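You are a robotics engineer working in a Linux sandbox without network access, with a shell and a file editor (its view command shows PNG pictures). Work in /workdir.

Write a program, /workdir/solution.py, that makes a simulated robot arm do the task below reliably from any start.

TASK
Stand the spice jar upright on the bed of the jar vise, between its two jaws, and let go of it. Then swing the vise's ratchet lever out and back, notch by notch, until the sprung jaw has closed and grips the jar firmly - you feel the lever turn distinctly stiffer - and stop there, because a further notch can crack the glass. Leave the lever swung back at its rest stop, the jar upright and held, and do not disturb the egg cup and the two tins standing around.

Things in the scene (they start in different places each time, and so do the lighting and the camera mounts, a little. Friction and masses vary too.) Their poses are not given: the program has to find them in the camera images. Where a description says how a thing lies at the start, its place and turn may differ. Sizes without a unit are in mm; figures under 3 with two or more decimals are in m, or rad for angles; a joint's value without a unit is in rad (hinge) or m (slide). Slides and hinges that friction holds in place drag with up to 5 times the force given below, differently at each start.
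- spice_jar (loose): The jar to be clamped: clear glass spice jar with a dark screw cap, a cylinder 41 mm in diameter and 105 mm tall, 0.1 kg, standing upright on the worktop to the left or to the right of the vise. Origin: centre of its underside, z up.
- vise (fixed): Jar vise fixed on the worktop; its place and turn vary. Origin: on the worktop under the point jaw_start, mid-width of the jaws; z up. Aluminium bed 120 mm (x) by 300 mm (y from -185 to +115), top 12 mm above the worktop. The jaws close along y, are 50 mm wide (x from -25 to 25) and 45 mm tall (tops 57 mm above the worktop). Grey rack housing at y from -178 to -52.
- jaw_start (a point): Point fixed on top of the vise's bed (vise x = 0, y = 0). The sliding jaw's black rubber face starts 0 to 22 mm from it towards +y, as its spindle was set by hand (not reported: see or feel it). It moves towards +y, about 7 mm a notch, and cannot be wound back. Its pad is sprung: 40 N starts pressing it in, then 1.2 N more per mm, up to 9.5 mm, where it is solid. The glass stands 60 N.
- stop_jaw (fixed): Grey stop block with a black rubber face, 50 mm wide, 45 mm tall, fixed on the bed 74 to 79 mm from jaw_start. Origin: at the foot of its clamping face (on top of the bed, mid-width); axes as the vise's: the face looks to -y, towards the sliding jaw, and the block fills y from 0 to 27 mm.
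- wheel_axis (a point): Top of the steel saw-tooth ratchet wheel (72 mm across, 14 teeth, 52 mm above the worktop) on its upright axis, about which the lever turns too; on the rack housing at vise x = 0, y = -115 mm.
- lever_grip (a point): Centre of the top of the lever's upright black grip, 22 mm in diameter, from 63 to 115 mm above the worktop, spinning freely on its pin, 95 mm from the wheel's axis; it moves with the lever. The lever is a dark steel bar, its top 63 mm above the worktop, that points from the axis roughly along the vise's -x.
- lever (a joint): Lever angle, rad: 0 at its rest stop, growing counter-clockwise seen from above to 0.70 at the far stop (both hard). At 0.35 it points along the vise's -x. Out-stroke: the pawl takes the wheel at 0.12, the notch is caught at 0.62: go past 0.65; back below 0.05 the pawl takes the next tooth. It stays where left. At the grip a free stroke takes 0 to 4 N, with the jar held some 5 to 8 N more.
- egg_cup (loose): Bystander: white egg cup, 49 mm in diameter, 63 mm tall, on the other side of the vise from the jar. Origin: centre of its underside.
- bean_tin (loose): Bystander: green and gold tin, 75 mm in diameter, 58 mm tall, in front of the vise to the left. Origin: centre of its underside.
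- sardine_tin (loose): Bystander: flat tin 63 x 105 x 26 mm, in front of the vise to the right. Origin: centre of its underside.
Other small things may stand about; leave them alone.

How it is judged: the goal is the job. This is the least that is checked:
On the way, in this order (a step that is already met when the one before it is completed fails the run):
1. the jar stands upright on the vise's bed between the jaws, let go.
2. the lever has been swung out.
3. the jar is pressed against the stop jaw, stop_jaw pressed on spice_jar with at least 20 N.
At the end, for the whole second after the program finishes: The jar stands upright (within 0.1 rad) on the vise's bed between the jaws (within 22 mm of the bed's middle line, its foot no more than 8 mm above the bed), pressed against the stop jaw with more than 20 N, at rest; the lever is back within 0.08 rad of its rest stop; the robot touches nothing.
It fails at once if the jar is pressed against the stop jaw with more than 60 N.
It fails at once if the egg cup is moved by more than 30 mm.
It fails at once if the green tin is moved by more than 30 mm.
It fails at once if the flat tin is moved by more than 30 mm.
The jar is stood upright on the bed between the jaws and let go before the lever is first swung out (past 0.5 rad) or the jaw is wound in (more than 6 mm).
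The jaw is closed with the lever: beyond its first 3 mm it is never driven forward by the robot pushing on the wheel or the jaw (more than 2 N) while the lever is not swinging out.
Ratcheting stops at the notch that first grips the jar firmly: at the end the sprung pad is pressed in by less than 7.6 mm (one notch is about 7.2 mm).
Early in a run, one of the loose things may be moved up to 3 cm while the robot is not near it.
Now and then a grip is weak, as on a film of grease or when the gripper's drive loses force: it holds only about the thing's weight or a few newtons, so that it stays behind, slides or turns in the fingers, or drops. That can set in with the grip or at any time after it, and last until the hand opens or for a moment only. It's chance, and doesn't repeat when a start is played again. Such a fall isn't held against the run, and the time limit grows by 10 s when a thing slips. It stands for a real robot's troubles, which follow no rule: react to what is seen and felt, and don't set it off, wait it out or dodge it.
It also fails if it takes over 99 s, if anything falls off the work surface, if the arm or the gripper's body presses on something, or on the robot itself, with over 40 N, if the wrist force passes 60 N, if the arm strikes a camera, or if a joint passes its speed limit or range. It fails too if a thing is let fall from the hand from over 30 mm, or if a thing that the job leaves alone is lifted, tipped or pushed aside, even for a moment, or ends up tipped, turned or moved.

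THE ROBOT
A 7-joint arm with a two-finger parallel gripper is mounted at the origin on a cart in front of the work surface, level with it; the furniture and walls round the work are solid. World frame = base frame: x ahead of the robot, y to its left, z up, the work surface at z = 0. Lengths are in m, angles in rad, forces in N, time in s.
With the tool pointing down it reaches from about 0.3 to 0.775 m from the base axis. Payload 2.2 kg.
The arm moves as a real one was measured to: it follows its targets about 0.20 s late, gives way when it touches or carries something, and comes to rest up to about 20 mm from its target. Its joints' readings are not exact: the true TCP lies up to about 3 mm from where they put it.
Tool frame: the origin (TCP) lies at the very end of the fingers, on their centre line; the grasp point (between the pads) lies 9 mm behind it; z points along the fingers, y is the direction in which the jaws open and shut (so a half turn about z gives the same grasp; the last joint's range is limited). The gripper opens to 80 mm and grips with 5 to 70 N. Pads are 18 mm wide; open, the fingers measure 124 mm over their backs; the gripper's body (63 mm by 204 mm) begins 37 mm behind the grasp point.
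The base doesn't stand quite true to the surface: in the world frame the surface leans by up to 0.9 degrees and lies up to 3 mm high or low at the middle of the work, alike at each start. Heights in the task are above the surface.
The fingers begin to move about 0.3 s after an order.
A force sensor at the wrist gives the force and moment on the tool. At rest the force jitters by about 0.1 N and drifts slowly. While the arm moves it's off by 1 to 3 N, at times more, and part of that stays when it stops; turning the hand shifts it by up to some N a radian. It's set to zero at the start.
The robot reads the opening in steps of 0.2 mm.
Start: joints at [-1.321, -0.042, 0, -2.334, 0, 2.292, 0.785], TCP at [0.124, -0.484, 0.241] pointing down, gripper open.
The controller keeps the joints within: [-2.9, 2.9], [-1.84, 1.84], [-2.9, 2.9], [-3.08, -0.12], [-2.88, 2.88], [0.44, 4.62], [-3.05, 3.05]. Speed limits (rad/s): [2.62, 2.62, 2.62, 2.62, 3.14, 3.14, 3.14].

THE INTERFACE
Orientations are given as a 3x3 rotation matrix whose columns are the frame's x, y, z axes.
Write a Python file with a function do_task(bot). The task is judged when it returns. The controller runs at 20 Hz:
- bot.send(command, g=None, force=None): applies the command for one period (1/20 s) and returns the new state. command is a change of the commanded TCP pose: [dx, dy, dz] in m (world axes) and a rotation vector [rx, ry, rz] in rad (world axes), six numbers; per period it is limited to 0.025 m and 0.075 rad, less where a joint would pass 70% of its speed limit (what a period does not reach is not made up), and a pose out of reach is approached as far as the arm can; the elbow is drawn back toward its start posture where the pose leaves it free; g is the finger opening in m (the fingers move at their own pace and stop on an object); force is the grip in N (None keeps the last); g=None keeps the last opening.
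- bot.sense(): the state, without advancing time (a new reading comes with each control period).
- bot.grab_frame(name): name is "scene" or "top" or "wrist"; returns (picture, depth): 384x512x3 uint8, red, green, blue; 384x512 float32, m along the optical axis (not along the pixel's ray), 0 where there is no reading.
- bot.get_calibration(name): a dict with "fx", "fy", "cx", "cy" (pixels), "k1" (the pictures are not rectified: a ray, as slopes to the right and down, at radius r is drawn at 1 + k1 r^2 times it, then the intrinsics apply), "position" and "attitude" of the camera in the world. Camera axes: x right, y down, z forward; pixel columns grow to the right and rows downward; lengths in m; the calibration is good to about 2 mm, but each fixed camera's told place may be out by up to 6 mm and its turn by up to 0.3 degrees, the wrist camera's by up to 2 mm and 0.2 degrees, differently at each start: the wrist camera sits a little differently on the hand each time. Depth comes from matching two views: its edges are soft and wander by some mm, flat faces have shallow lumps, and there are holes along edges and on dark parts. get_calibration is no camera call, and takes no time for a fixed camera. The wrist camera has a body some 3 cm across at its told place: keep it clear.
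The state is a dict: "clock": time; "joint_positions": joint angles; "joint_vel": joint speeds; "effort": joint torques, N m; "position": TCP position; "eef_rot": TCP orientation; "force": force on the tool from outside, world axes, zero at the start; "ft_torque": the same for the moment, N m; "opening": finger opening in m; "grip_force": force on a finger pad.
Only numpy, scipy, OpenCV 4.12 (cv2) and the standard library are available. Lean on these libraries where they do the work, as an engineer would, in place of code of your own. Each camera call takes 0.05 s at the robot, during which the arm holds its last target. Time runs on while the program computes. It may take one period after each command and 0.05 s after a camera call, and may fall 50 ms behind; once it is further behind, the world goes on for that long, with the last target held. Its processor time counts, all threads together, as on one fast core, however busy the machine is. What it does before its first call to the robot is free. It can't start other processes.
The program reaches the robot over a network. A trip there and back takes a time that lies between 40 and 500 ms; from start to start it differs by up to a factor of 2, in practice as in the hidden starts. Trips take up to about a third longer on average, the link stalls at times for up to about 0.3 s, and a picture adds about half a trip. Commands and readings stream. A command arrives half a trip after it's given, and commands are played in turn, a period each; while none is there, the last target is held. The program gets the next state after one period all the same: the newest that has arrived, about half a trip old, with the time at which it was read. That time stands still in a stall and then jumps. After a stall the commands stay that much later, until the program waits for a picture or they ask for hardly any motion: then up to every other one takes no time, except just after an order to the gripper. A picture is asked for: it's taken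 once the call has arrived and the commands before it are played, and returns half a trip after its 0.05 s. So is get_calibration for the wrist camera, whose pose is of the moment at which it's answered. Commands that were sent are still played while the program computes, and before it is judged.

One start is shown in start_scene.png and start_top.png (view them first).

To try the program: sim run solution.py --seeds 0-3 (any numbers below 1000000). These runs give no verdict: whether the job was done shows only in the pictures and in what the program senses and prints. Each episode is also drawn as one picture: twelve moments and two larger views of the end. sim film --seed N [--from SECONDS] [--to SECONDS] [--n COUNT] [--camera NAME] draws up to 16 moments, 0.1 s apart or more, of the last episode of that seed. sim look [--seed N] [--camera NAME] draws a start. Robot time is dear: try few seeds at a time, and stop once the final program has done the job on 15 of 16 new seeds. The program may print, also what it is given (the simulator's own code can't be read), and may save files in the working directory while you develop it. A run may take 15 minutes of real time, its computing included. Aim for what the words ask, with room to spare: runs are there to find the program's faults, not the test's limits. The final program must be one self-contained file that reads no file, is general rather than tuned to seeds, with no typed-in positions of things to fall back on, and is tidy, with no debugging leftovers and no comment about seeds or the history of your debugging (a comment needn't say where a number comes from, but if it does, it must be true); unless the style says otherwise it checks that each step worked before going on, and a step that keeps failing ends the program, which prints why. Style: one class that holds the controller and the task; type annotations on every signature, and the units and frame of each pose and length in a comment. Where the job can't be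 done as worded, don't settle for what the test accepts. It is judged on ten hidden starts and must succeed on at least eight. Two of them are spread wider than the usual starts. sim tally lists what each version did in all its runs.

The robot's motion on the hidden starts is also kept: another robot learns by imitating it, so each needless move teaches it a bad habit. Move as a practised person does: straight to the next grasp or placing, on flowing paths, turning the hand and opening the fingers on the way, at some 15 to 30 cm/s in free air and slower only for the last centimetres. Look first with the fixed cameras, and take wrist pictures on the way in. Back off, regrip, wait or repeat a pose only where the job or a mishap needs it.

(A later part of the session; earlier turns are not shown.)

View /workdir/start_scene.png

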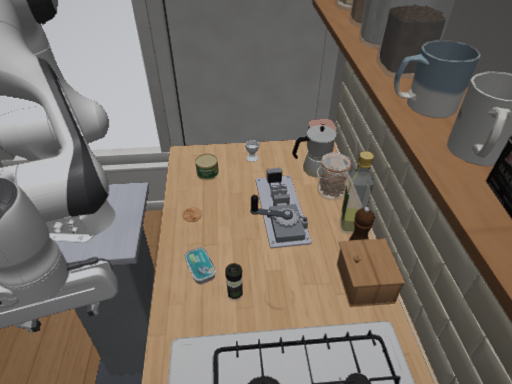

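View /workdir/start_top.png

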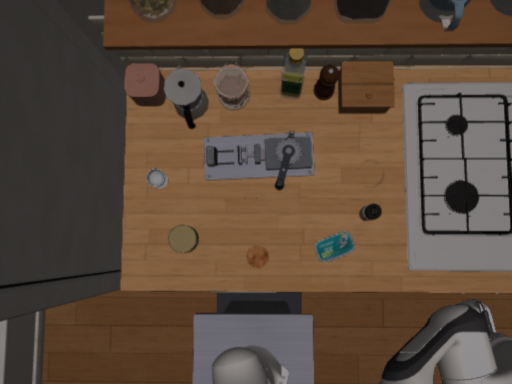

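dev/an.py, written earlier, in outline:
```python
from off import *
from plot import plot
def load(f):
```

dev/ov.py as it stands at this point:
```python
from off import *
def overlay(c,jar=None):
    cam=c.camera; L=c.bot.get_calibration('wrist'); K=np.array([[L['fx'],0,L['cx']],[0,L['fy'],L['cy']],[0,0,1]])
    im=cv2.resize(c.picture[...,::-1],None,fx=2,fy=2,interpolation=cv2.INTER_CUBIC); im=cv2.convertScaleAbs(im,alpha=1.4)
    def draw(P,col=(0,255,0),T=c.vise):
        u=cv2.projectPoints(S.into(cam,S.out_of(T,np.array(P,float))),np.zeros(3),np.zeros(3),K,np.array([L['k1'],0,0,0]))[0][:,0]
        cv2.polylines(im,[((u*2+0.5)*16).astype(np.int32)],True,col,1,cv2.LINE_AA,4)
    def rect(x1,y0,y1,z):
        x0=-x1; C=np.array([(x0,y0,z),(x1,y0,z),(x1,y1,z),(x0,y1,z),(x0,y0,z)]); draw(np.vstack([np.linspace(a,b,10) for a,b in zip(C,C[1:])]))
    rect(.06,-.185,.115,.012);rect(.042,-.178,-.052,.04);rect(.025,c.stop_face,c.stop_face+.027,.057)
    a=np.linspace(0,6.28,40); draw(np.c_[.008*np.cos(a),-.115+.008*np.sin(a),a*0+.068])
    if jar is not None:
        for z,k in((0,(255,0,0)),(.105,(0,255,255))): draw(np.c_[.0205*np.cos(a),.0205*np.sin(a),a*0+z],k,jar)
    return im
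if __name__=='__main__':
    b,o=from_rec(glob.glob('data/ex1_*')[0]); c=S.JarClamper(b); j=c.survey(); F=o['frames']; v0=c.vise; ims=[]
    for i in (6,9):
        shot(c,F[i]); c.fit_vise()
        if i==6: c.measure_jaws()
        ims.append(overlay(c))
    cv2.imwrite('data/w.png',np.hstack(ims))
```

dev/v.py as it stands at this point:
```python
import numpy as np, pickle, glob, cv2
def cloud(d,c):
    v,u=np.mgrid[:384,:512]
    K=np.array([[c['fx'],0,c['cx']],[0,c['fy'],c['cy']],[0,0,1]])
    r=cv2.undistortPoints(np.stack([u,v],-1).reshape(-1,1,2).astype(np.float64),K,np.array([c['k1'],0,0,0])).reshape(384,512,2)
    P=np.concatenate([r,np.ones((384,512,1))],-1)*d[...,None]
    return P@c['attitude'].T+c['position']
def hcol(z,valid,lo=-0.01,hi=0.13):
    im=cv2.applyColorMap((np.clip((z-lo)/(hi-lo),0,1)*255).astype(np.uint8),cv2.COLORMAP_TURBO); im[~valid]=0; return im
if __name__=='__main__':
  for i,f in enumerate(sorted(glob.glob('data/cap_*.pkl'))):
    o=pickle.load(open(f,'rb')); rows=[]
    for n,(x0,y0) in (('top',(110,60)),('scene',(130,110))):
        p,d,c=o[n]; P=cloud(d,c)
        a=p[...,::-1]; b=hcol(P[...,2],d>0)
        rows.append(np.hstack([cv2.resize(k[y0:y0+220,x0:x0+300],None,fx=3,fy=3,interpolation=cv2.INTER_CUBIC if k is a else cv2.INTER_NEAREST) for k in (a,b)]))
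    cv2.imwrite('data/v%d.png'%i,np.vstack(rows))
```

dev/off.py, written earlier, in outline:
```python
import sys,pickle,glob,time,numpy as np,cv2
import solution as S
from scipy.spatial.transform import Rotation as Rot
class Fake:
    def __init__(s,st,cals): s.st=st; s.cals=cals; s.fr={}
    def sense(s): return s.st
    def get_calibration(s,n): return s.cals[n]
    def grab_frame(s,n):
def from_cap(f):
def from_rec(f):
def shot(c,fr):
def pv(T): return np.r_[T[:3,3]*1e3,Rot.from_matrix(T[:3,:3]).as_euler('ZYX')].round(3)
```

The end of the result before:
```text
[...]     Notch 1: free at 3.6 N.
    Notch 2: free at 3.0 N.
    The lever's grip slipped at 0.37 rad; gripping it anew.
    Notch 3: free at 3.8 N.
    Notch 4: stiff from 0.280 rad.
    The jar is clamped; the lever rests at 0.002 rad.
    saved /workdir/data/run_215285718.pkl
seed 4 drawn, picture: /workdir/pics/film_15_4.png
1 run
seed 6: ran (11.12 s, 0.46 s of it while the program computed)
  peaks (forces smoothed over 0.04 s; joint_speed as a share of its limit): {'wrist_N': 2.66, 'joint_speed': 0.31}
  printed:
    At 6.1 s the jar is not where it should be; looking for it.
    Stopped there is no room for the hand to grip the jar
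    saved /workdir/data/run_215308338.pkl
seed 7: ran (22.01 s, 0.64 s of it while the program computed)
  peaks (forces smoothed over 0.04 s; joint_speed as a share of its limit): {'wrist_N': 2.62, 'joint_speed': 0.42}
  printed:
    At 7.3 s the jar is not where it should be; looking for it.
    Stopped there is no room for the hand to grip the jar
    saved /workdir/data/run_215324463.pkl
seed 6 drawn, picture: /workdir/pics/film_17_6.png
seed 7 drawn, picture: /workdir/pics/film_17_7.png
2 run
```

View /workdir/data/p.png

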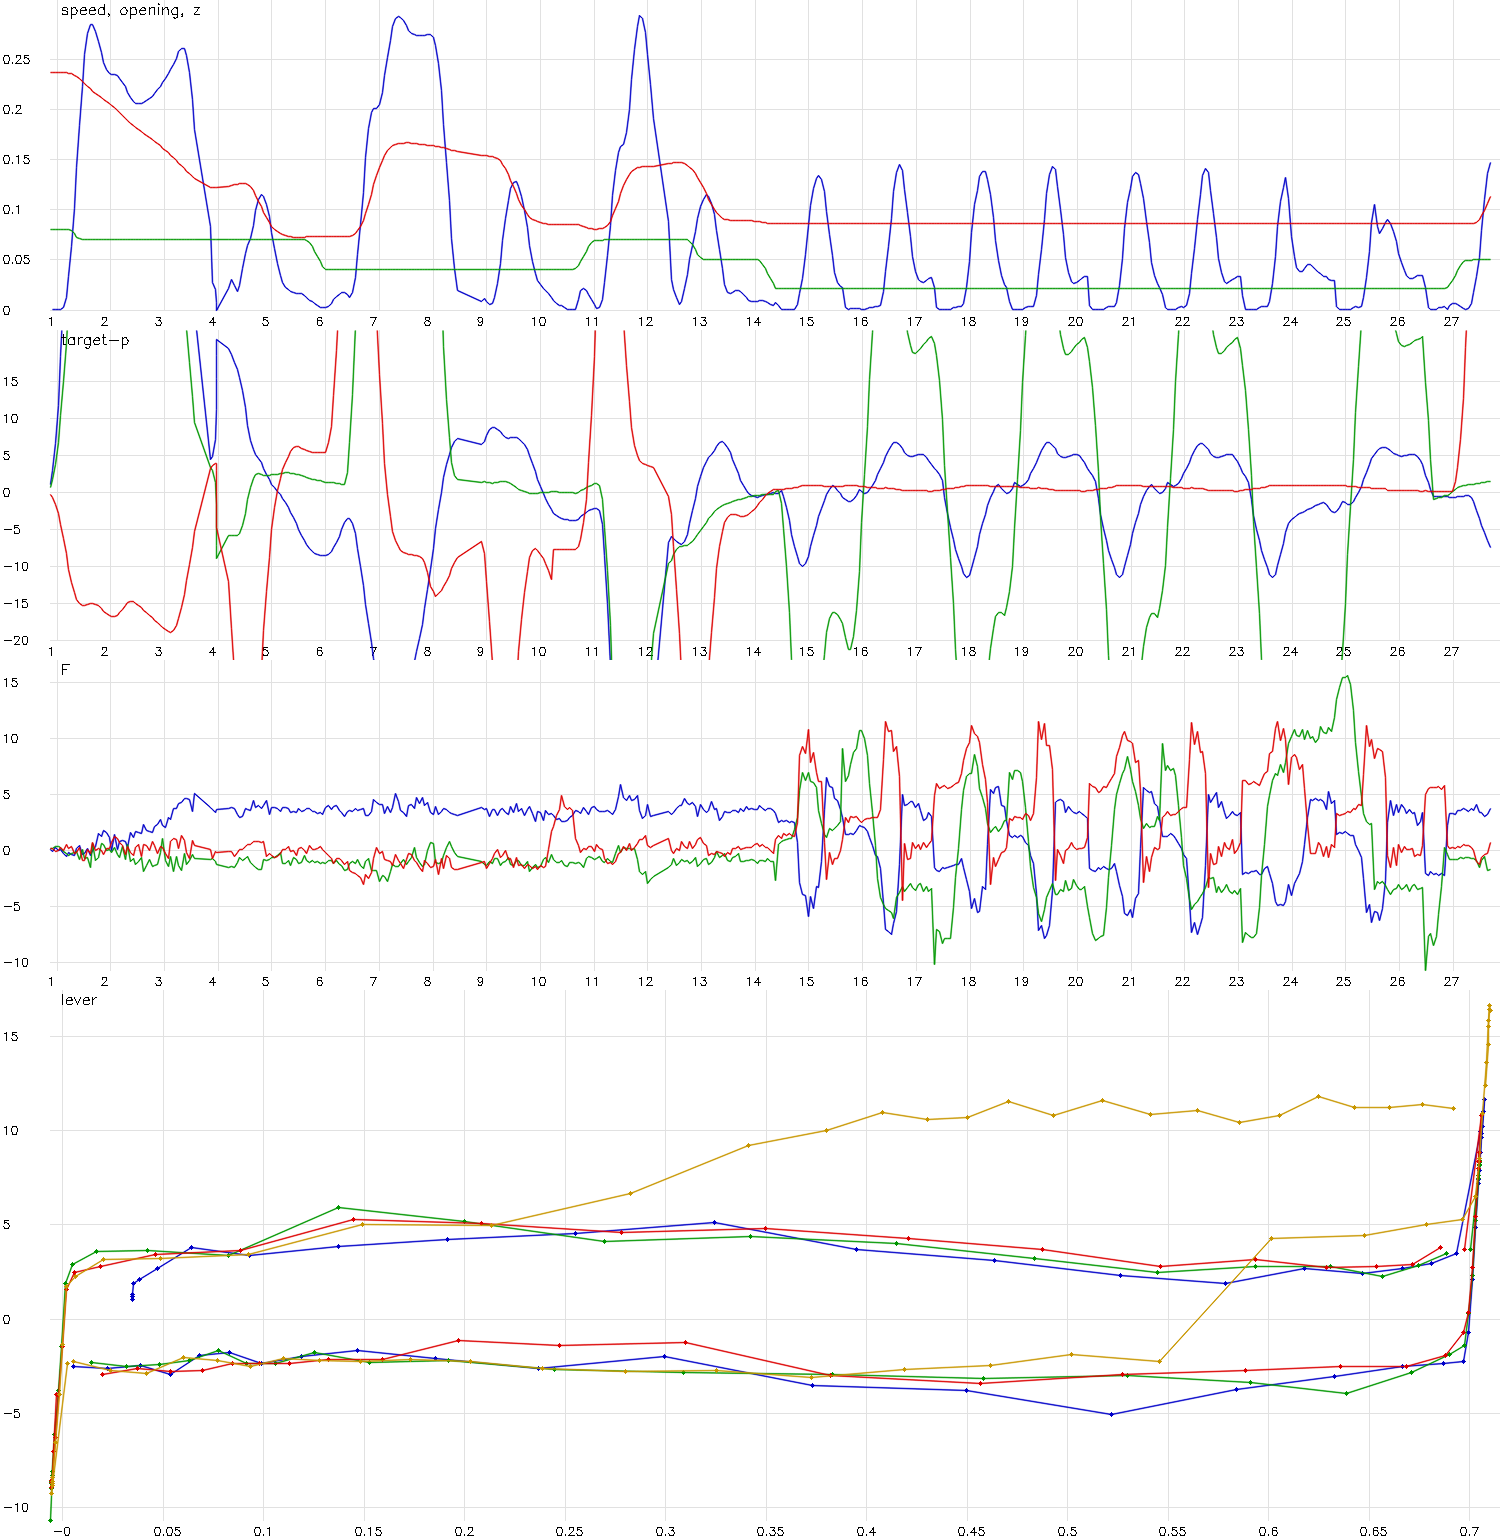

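```bash
cd /workdir; cat > dev/fitarm.py <<'E'
from an import *
X=[];Y=[]
for f in sorted(glob.glob('data/run_*')):
    o,g=load(f); t=g('clock');p=g('position');qd=g('joint_vel'); C=o['extra']['calls']; trip=C[-1][6]['trip']
    cmd=o['frames'][0]['before']['position']+np.cumsum([l[0][:3] for l in o['log']],0)
    end=min([c[1] for c in C if c[0]=='swing']+[len(t)]); bad=np.zeros(len(t),bool)
    for c in C:
        if c[0] in('let_go','set_down'): bad[c[2]-12:c[2]+5]=True
    dt=np.r_[0.05,np.diff(t)]
    for i in np.flatnonzero(abs(dt-0.05)>0.03): bad[max(0,i-2):i+(25 if dt[i]<0.01 else 8)]=True
    for i in range(8,end-10):
        if bad[i] or bad[i+1]: continue
        r=np.r_[p[i,:2],0]/np.hypot(*p[i,:2]); B=np.array([r,[-r[1],r[0],0],[0,0,1]])
        v=B@(p[i+1]-p[i-1])/(t[i+1]-t[i-1]); a=B@((p[i+1]-p[i])/(t[i+1]-t[i])-(p[i]-p[i-1])/(t[i]-t[i-1]))/0.05
        c=np.array([np.interp(i-trip/0.05-0.5,np.arange(len(t)),cmd[:,k]) for k in range(3)])
        if np.linalg.norm(v)>0.15: continue
        X.append(np.r_[v,a,np.tanh(qd[i,[0,1,3,5]]/0.01),1]); Y.append(B@(c-p[i]))
X=np.array(X);Y=np.array(Y); K=np.linalg.lstsq(X,Y,rcond=None)[0]; print(len(X)); print('vr vt vz ar at az s1 s2 s4 s6 1');print(K.T); print((X@K-Y).std(0),Y.std(0))
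E
python3 dev/fitarm.py; python3 dev/an.py data/run_215308338.pkl | tail -22; python3 dev/an.py data/run_215324463.pkl | grep -v "look \|None *$" | tail -22; python3 -c "
import cv2,numpy as np
cv2.imwrite('data/w.png',np.hstack([cv2.imread('pics/film_17_%d.png'%k) for k in (6,7)]))"
```

View /workdir/data/w.png

```text
868
vr vt vz ar at az s1 s2 s4 s6 1
[[ 0.1755  0.0206 -0.0434  0.0203  0.0007 -0.0011  0.0011  0.0037  0.0039 -0.0014  0.0009]
 [ 0.0135  0.1555  0.0101  0.0007  0.0162  0.0011  0.0016 -0.0001 -0.0006  0.0002  0.0004]
 [ 0.0329 -0.0266  0.1303  0.0035  0.0003  0.0214  0.0015 -0.007  -0.0016 -0.0019  0.0043]]
[0.0028 0.0017 0.0041] [0.0089 0.0076 0.0171]
  4.56   6.06 travel           False [ 7.9 57.4  1.7]
  4.56   6.06 place_jar        False 
  4.56   4.56 choose_pose      [552.007  38.412  87.982  -0.053   0.008   3.133] 
  6.06   9.68 search_lost_jar  [ 631.488 -423.11    28.072    1.005   -1.515   -3.08 ] 
  6.16   7.33 watch_jar        None 
  6.16   6.34 look             None 
  6.34   6.34 spot_jar         [ 564.728 -358.372   25.199   -2.607   -1.561    0.289] 
  6.49   6.67 look             None 
  6.67   6.67 spot_jar         None 
  6.82   6.99 look             None 
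  6.99   6.99 spot_jar         None 
  7.14   7.33 look             None 
  7.33   7.33 spot_jar         None 
  7.67   8.84 travel           True [ 15.3 -19.6  -0.8]
  7.67   7.67 choose_pose      [ 609.725 -229.511  193.811   -0.053    0.012    3.133] 
  8.84   9.68 watch_jar        [ 631.488 -423.11    28.072    1.005   -1.515   -3.08 ] 
  8.84   9.03 look             None 
  9.03   9.03 spot_jar         [ 631.005 -420.824   28.469    0.988   -1.516   -3.057] 
  9.18   9.35 look             None 
  9.35   9.35 spot_jar         [ 631.609 -423.467   28.565    1.      -1.517   -3.067] 
  9.50   9.68 look             None 
  9.68   9.68 spot_jar         [ 631.488 -423.11    28.072    1.005   -1.515   -3.08 ] 
  0.38   3.84 travel           True [10.6 17.  -5.3]
  0.38   0.38 fit_vise         True [545.986 -15.321   2.203  -0.117   0.01   -0.002]
  0.38   0.38 choose_pose      [443.534 147.693  79.562  -0.902   0.006   3.133] 
  4.00   5.80 grip             True [-0.2 -0.2  0.5]
  4.00   4.80 reach_down       True [ -0.5   1.  -18.4]
  4.00   4.00 spot_jar         [426.185 141.294   3.813  -0.117   0.01   -0.006] 
  5.80   7.30 travel           False [ 30.9 -20.   -7.9]
  5.80   7.30 place_jar        False 
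  5.80   5.80 choose_pose      [552.492  32.79   90.72   -0.117   0.003   3.136] 
  7.30  20.59 search_lost_jar  [642.876  77.542 -17.251  -0.02   -1.54    1.482] 
  8.31   8.31 spot_jar         [391.077  65.23   23.714   2.78   -1.477   0.142] 
  8.60   8.60 spot_jar         [387.517  50.671  23.736   0.496  -1.554   2.422] 
  8.90   8.90 spot_jar         [384.068  38.778  23.709   0.643  -1.556   2.277] 
  9.79  10.97 travel           True [-15.7  -1.1  -3.2]
  9.79   9.79 choose_pose      [404.343  17.849 193.459  -0.117   0.01    3.131] 
 12.32  15.18 travel           True [-11.1 -22.6   0.4]
 16.23  19.84 travel           True [11.7 17.3 -0.4]
 16.23  16.23 choose_pose      [523.118 179.477 172.025  -0.117   0.03    3.106] 
 19.84  20.59 watch_jar        [642.876  77.542 -17.251  -0.02   -1.54    1.482] 
 20.00  20.00 spot_jar         [639.013  75.381 -17.738   0.061  -1.54    1.405] 
 20.29  20.29 spot_jar         [642.197  79.583 -17.207   0.075  -1.54    1.379] 
 20.59  20.59 spot_jar         [642.876  77.542 -17.251  -0.02   -1.54    1.482]
```

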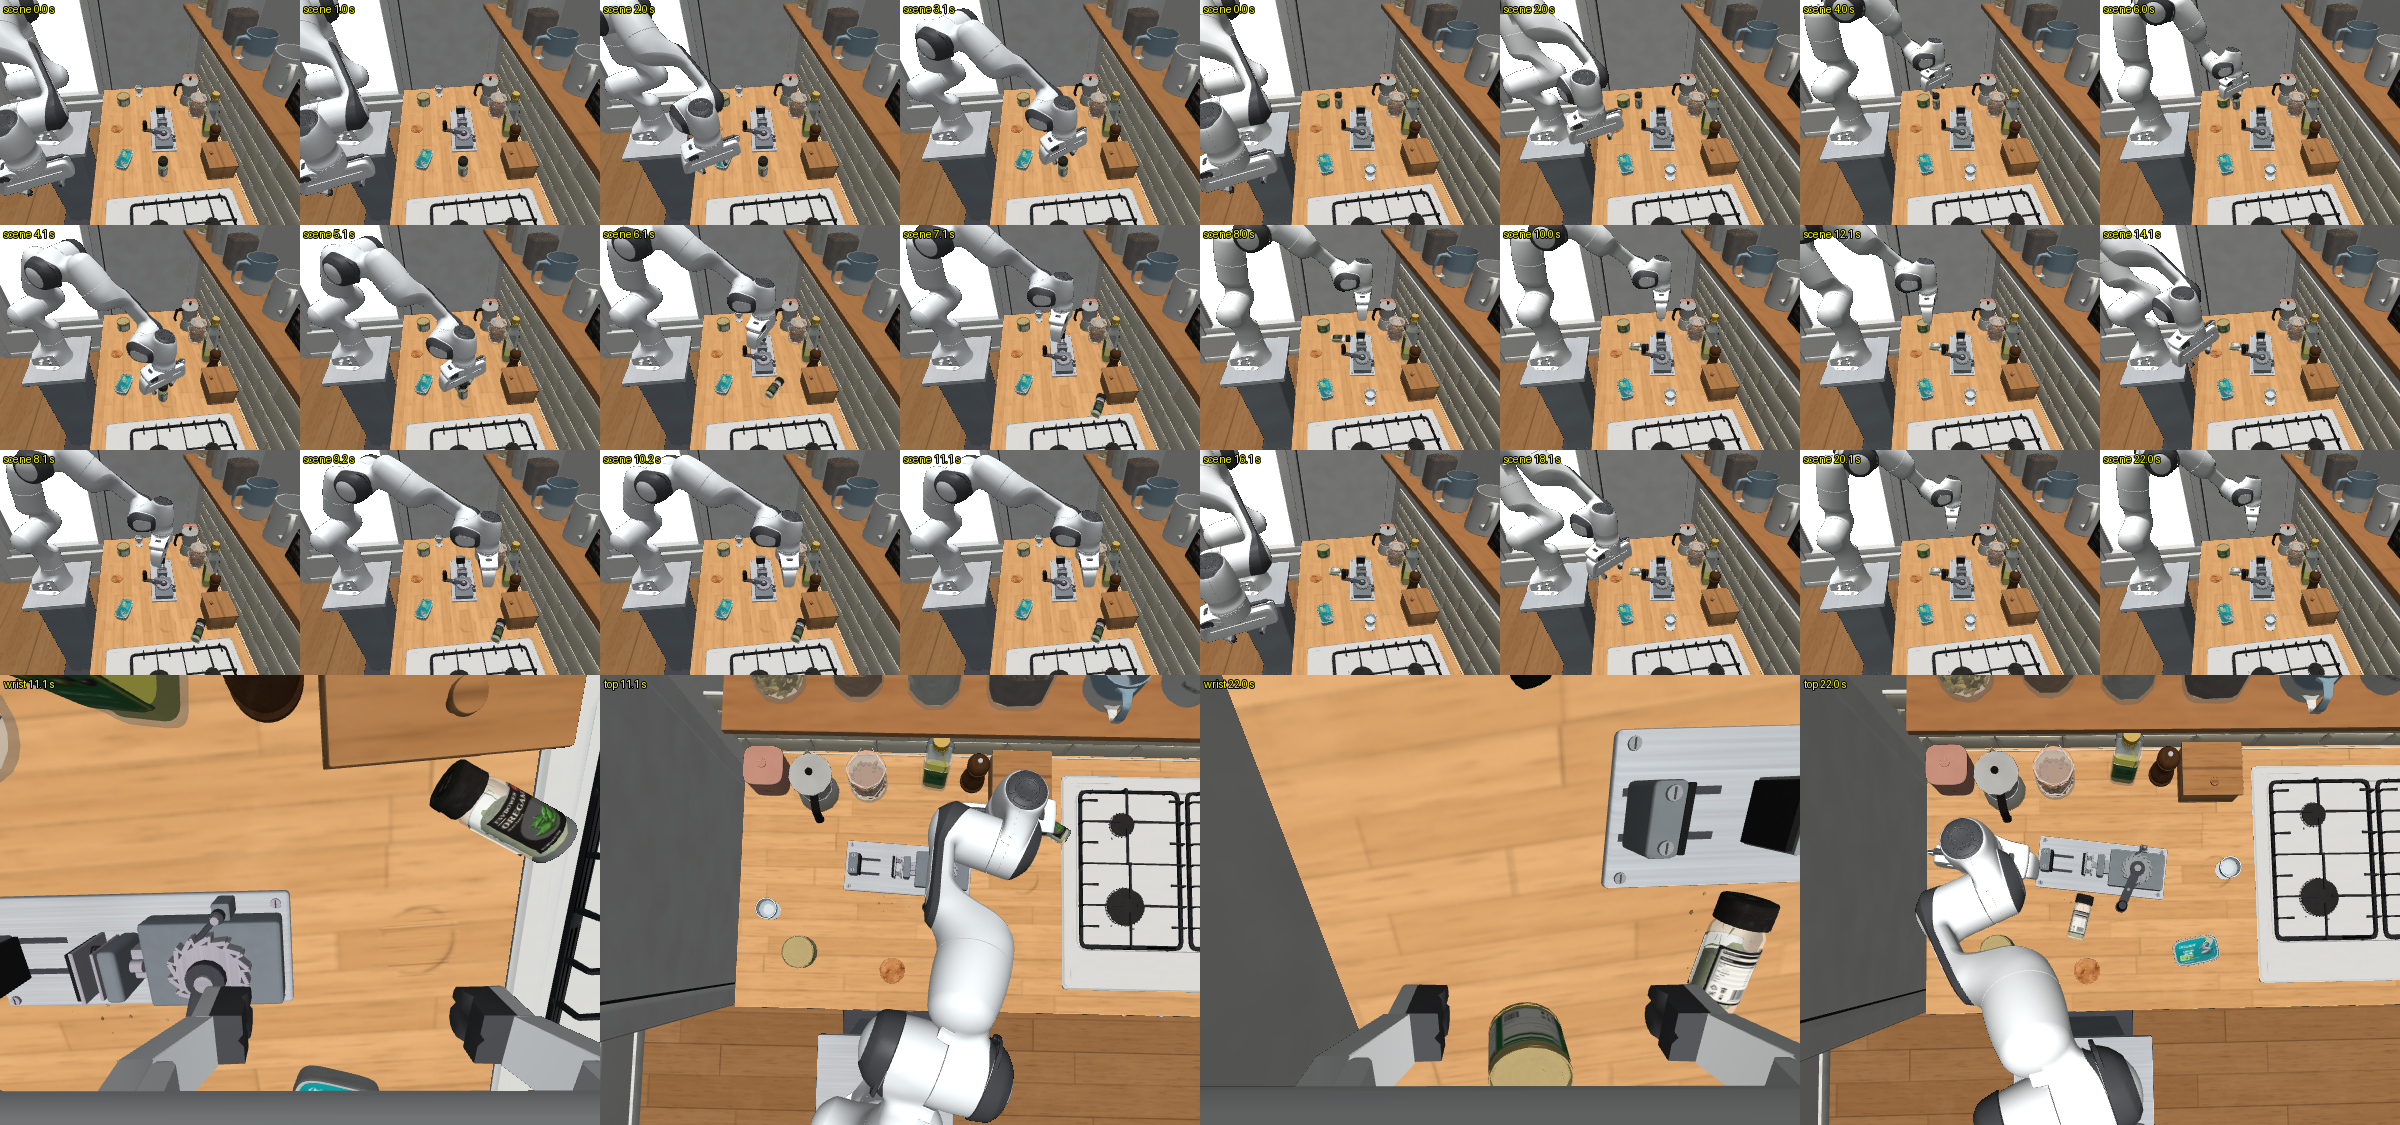

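```bash
cd /workdir; cat > dev/t3.py <<'E'
from ov import *
from v import hcol
b,o=from_rec(sys.argv[1]); c=S.JarClamper(b); j=c.survey(); F=o['frames']; ims=[]
for i,fr in enumerate(F):
    if i<3: continue
    shot(c,fr); G=c.new_things(); r=c.spot_jar() if fr['name']=='wrist' else None
    print(i,fr['name'],round(fr['after']['clock'],1),pv(c.surface),[(len(g),g.mean(0).round(3)) for g in G[:4]],None if r is None else pv(r))
    if str(i) in sys.argv[2:]:
        im=overlay(c,r); L=b.cals['wrist']
        d=hcol(c.heights(S.out_of(c.camera,(c.rays*c.depth[...,None]).reshape(-1,3))).reshape(384,512),c.depth>0,-0.01,0.08); d=cv2.resize(d,None,fx=2,fy=2,interpolation=0)
        for k,g in enumerate(G):
            q=S.into(c.camera,g); u=(q[:,:2]/q[:,2:]*L['fx']+[L['cx'],L['cy']])*2
            for x in u[::3]: cv2.circle(d,tuple(map(int,x)),1,[(255,255,255),(255,0,255),(0,0,0)][k%3],-1)
        ims.append(np.hstack([im,d]))
cv2.imwrite('data/w.png',np.vstack(ims))
E
OMP_NUM_THREADS=1 python3 dev/t3.py data/run_215324463.pkl 6 11
```

View /workdir/data/w.png

```text
3 wrist 8.0 [593.776 114.38    0.227  -0.      0.011  -0.008] [(128, array([0.49 , 0.055, 0.046]))] None
4 wrist 8.3 [592.159 100.879   0.432  -0.      0.012  -0.009] [(432, array([0.453, 0.053, 0.046]))] [390.881  65.272  23.651   2.78   -1.476   0.142]
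5 wrist 8.6 [588.946  94.348   0.704  -0.      0.011  -0.009] [(397, array([0.442, 0.043, 0.04 ]))] [387.53   50.644  23.84    0.437  -1.553   2.482]
6 wrist 8.9 [586.696  91.751   0.627  -0.      0.011  -0.009] [(336, array([0.437, 0.031, 0.04 ]))] [383.974  38.693  23.735   0.551  -1.555   2.37 ]
7 wrist 9.2 [582.997  93.614   0.63   -0.      0.011  -0.009] [(210, array([0.413, 0.026, 0.041])), (67, array([0.478, 0.011, 0.04 ]))] None
8 wrist 9.5 [580.057  93.889   0.726  -0.      0.011  -0.009] [(199, array([0.411, 0.018, 0.041])), (103, array([ 0.473, -0.001,  0.04 ]))] None
9 top 9.6 [580.057  93.889   0.726  -0.      0.011  -0.009] [(92, array([0.403, 0.015, 0.039]))] None
10 scene 9.8 [580.057  93.889   0.726  -0.      0.011  -0.009] [(53, array([0.404, 0.007, 0.036]))] None
11 wrist 11.1 [408.242  90.411   2.142  -0.      0.013  -0.009] [(312, array([0.406, 0.009, 0.041])), (130, array([ 0.469, -0.01 ,  0.041]))] None
12 wrist 11.7 [404.184  84.338   2.499  -0.      0.009  -0.007] [(380, array([0.406, 0.009, 0.041])), (143, array([ 0.468, -0.01 ,  0.041]))] None
13 wrist 11.9 [404.436  84.558   2.338  -0.      0.013  -0.009] [(366, array([0.405, 0.009, 0.041])), (123, array([ 0.468, -0.011,  0.041]))] None
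14 top 12.1 [404.436  84.558   2.338  -0.      0.013  -0.009] [] None
15 scene 12.3 [404.436  84.558   2.338  -0.      0.013  -0.009] [(61, array([0.402, 0.003, 0.033]))] None
16 wrist 15.3 [ 332.917 -436.08     7.563   -0.       0.021   -0.032] [] None
17 wrist 15.6 [ 341.237 -424.463    7.275   -0.001    0.03    -0.034] [] None
18 wrist 15.9 [ 345.63  -422.034    6.871   -0.001    0.036   -0.031] [] None
19 top 16.1 [ 345.63  -422.034    6.871   -0.001    0.036   -0.031] [(1661, array([0.521, 0.169, 0.002])), (43, array([0.401, 0.01 , 0.035])), (22, array([ 0.696, -0.203,  0.002])), (17, array([ 0.703,  0.348, -0.006]))] None
20 scene 16.2 [ 345.63  -422.034    6.871   -0.001    0.036   -0.031] [(772, array([ 0.591,  0.12 , -0.   ])), (87, array([0.296, 0.153, 0.006])), (61, array([0.276, 0.288, 0.003])), (46, array([ 0.403, -0.002,  0.031]))] None
21 wrist 20.0 [ 345.63  -422.034    6.871   -0.001    0.036   -0.031] [(2471, array([0.532, 0.217, 0.002])), (168, array([0.633, 0.025, 0.002])), (71, array([ 0.617,  0.376, -0.01 ])), (66, array([0.314, 0.26 , 0.004]))] [638.543  77.657 -17.682   0.003  -1.538   1.458]
22 wrist 20.3 [ 345.63  -422.034    6.871   -0.001    0.036   -0.031] [(2432, array([0.537, 0.218, 0.003])), (203, array([0.636, 0.028, 0.002])), (71, array([0.326, 0.262, 0.003])), (66, array([ 0.625,  0.378, -0.01 ]))] [641.951  78.908 -17.146   0.056  -1.538   1.397]
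23 wrist 20.6 [ 345.63  -422.034    6.871   -0.001    0.036   -0.031] [(2471, array([0.54 , 0.219, 0.002])), (216, array([0.637, 0.026, 0.002])), (83, array([ 0.606,  0.377, -0.01 ])), (62, array([0.328, 0.256, 0.003]))] [642.207  77.981 -17.289   0.022  -1.538   1.445]
```

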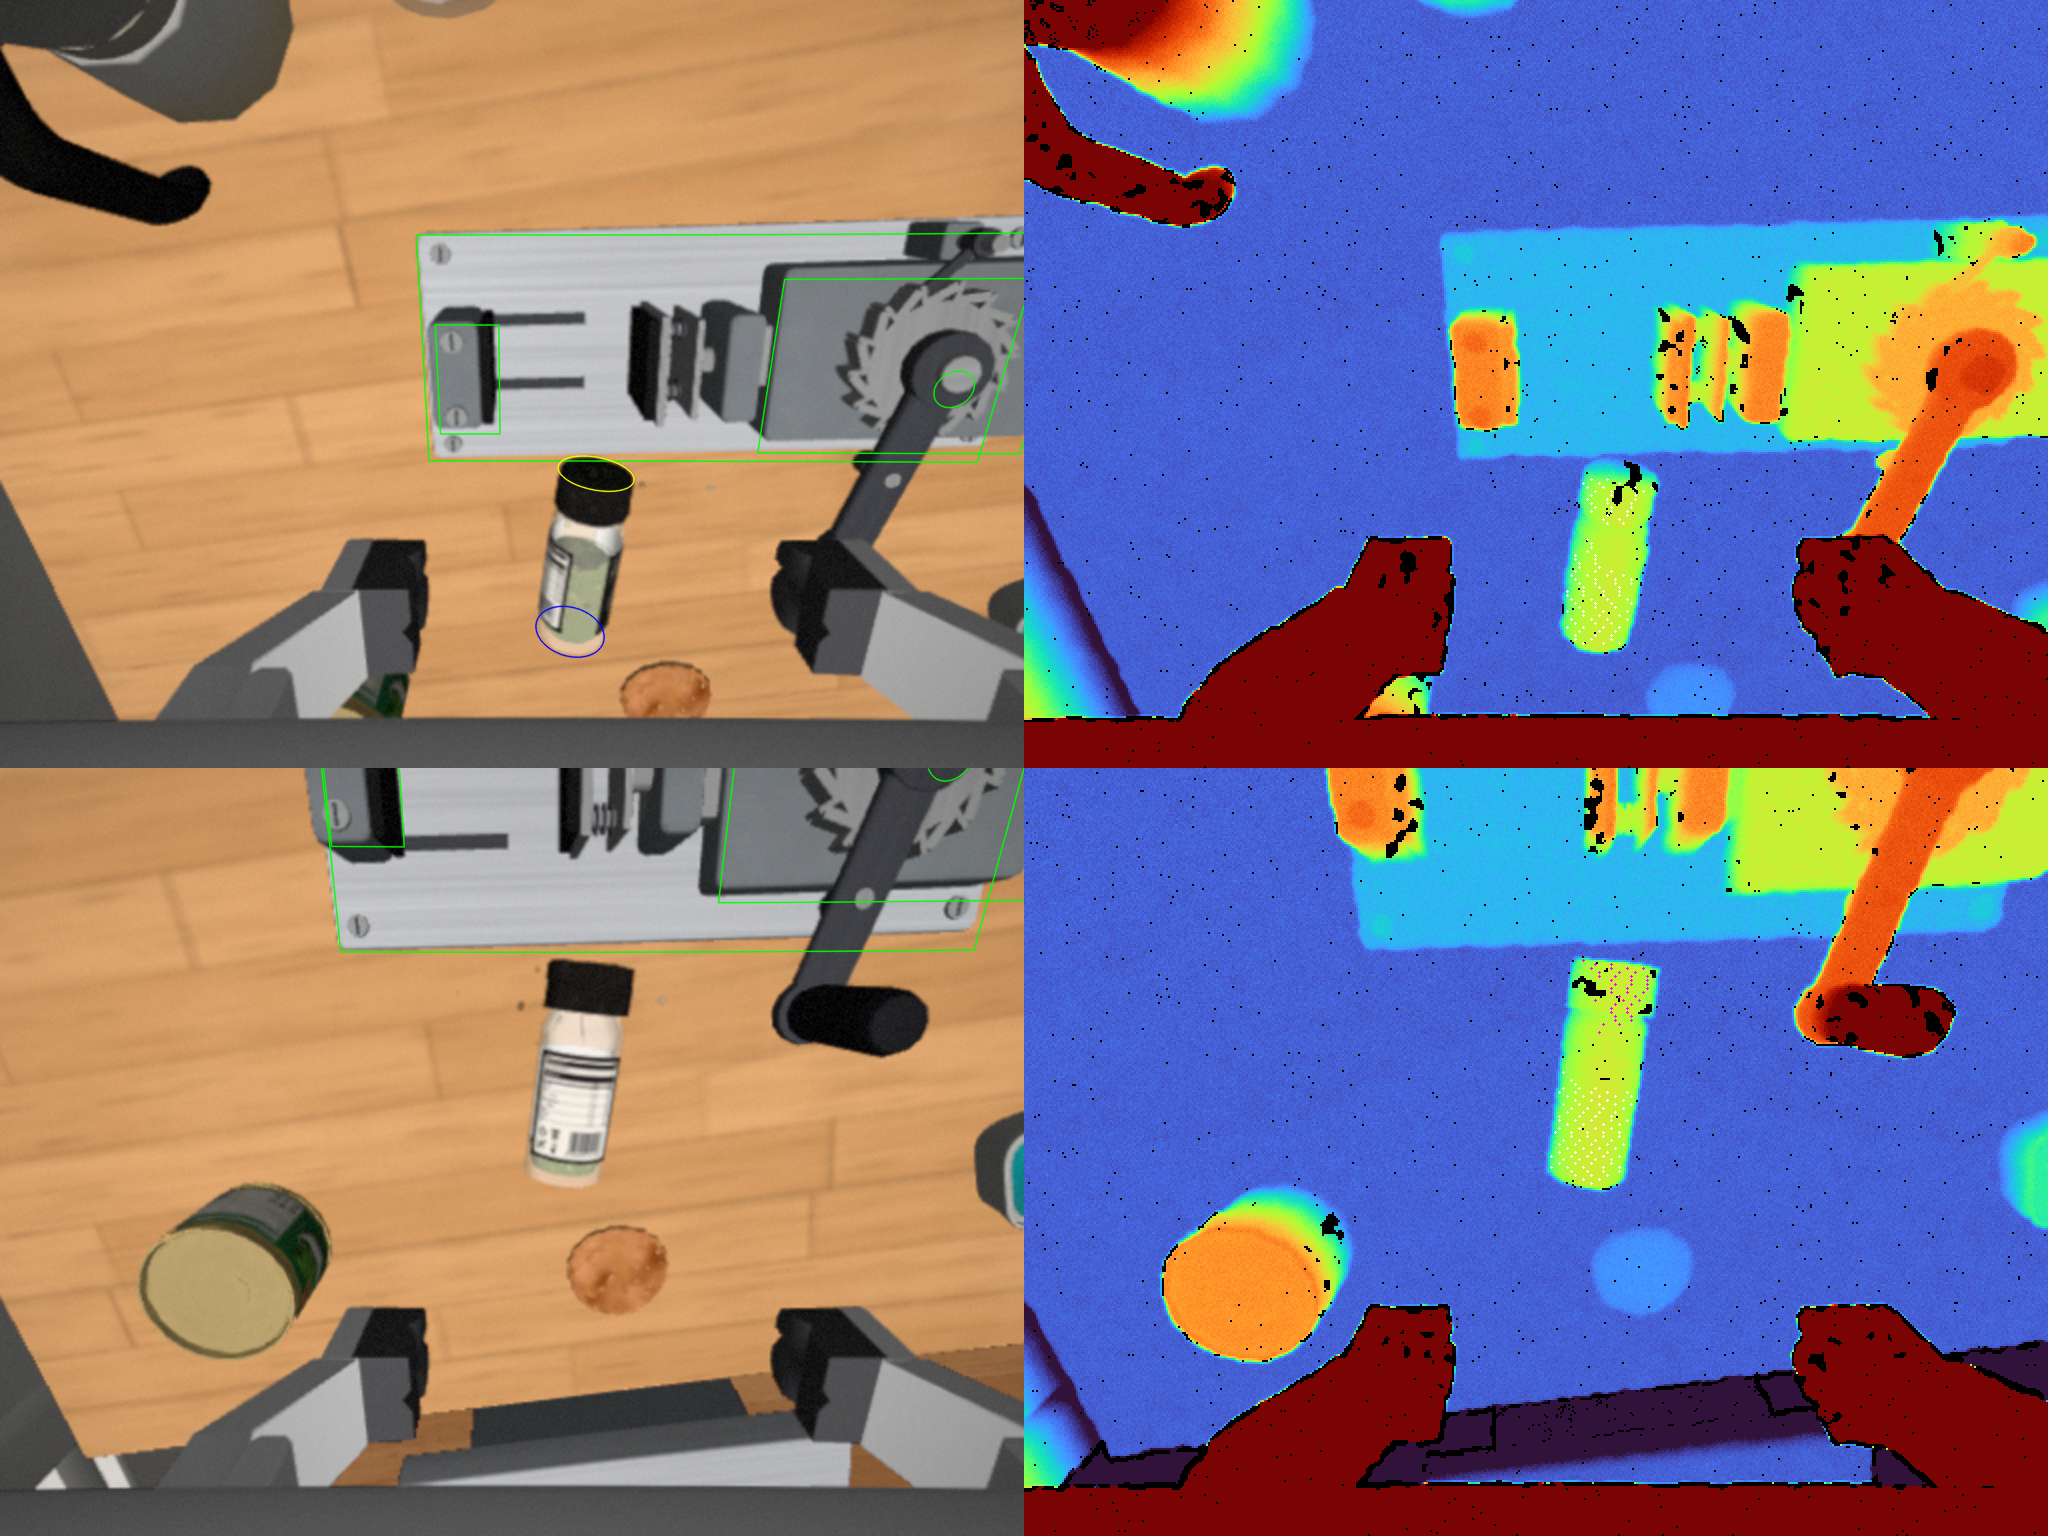

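```bash
cd /workdir; cat > dev/t4.py <<'E'
from off import *
from scipy.interpolate import CubicHermiteSpline
for f in sorted(glob.glob('data/run_*'))+glob.glob('data/ex1*'):
    b,o=from_rec(f); c=S.JarClamper(b); c.survey(); F=o['frames']; v0=c.vise; s0=c.surface
    for i in range(2,len(F)-1):
        A,B=F[i],F[i+1]
        if A['name']!='wrist' or B['name']!='wrist' or np.linalg.norm(A['after']['position']-B['after']['position'])>0.015 or np.linalg.norm(A['after']['position']-A['before']['position'])<0.003: continue
        res=[]
        for fr in (A,B):
            c.vise,c.surface=v0,s0; shot(c,fr); ok=c.fit_vise(); res.append((ok,np.linalg.inv(c.pictured_hand)@c.vise,c.vise))
        if not(res[0][0] and res[1][0]): continue
        true=res[1][2]@np.linalg.inv(res[0][1]); a,e=A['before'],A['after']
        H=CubicHermiteSpline([a['clock'],e['clock']],[a['joint_positions'],e['joint_positions']],[a['joint_vel'],e['joint_vel']])
        ages=np.arange(0,e['clock']-a['clock'],0.02); P=(S.link_poses(H(e['clock']-ages))[:,6]@c.flange)[:,:3,3]
        print(f[-13:],i,'trip %.3f dur %.3f'%(c.trip,e['clock']-a['clock']),(np.linalg.norm(P-true[:3,3],axis=1)*1e3).round(1),'now',np.linalg.norm(res[0][2][:3,3]-res[1][2][:3,3]).round(4))
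E
OMP_NUM_THREADS=1 python3 dev/t4.py
```

```text
214765658.pkl 4 trip 0.061 dur 0.192 [ 6.   5.2  4.2  3.3  2.8  3.1  4.3  6.2  8.4 11. ] now 0.004
214961622.pkl 4 trip 0.111 dur 0.225 [ 6.8  6.   5.1  4.   2.9  2.2  2.7  4.4  6.6  9.3 12.4 15.8] now 0.0055
215144330.pkl 4 trip 0.083 dur 0.183 [6.4 5.7 4.9 4.  3.1 2.5 2.8 4.1 6.  8.4] now 0.0034
215146210.pkl 4 trip 0.117 dur 0.233 [ 8.9  7.9  6.8  5.6  4.4  3.3  2.8  3.6  5.4  7.7 10.3 13.4] now 0.005
215151965.pkl 4 trip 0.094 dur 0.183 [ 7.8  6.7  5.4  4.   2.7  2.4  3.8  6.2  9.  12.2] now 0.0045
215152783.pkl 4 trip 0.117 dur 0.225 [ 8.1  7.3  6.4  5.5  4.7  4.2  4.2  4.9  6.3  8.2 10.6 13.3] now 0.0052
215200089.pkl 4 trip 0.061 dur 0.150 [5.1 4.5 4.  3.7 3.9 4.7 6.1 7.9] now 0.0045
215200091.pkl 4 trip 0.083 dur 0.183 [ 5.2  4.6  4.   3.6  3.4  3.8  4.7  6.2  8.1 10.3] now 0.0049
215285718.pkl 3 trip 0.122 dur 0.400 [ 4.1  3.5  2.8  2.3  2.   2.   2.4  2.9  3.5  4.2  4.8  5.4  6.   6.6  7.2  7.8  8.5  9.4 10.4 11.8 13.4] now 0.0012
215308338.pkl 3 trip 0.083 dur 0.183 [15.7 13.3 10.4  7.2  3.6  1.1  4.5  8.6 12.8 17. ] now 0.0012
215308338.pkl 9 trip 0.083 dur 0.183 [ 7.1  5.9  4.6  3.1  1.5  0.9  2.7  4.9  7.3 10. ] now 0.0026
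215324463.pkl 3 trip 0.061 dur 0.158 [5.6 4.5 3.2 1.8 0.4 1.2 2.8 4.4] now 0.0005
215324463.pkl 11 trip 0.061 dur 0.150 [8.  6.6 5.  3.3 1.3 0.9 3.3 5.9] now 0.0007
215324463.pkl 21 trip 0.061 dur 0.158 [6.1 5.  3.7 2.3 0.7 1.3 3.3 5.7] now 0.0015
213730750.pkl 2 trip 0.061 dur 0.142 [1.7 1.4 1.  0.5 0.1 0.6 1.2 2. ] now 0.0002
```

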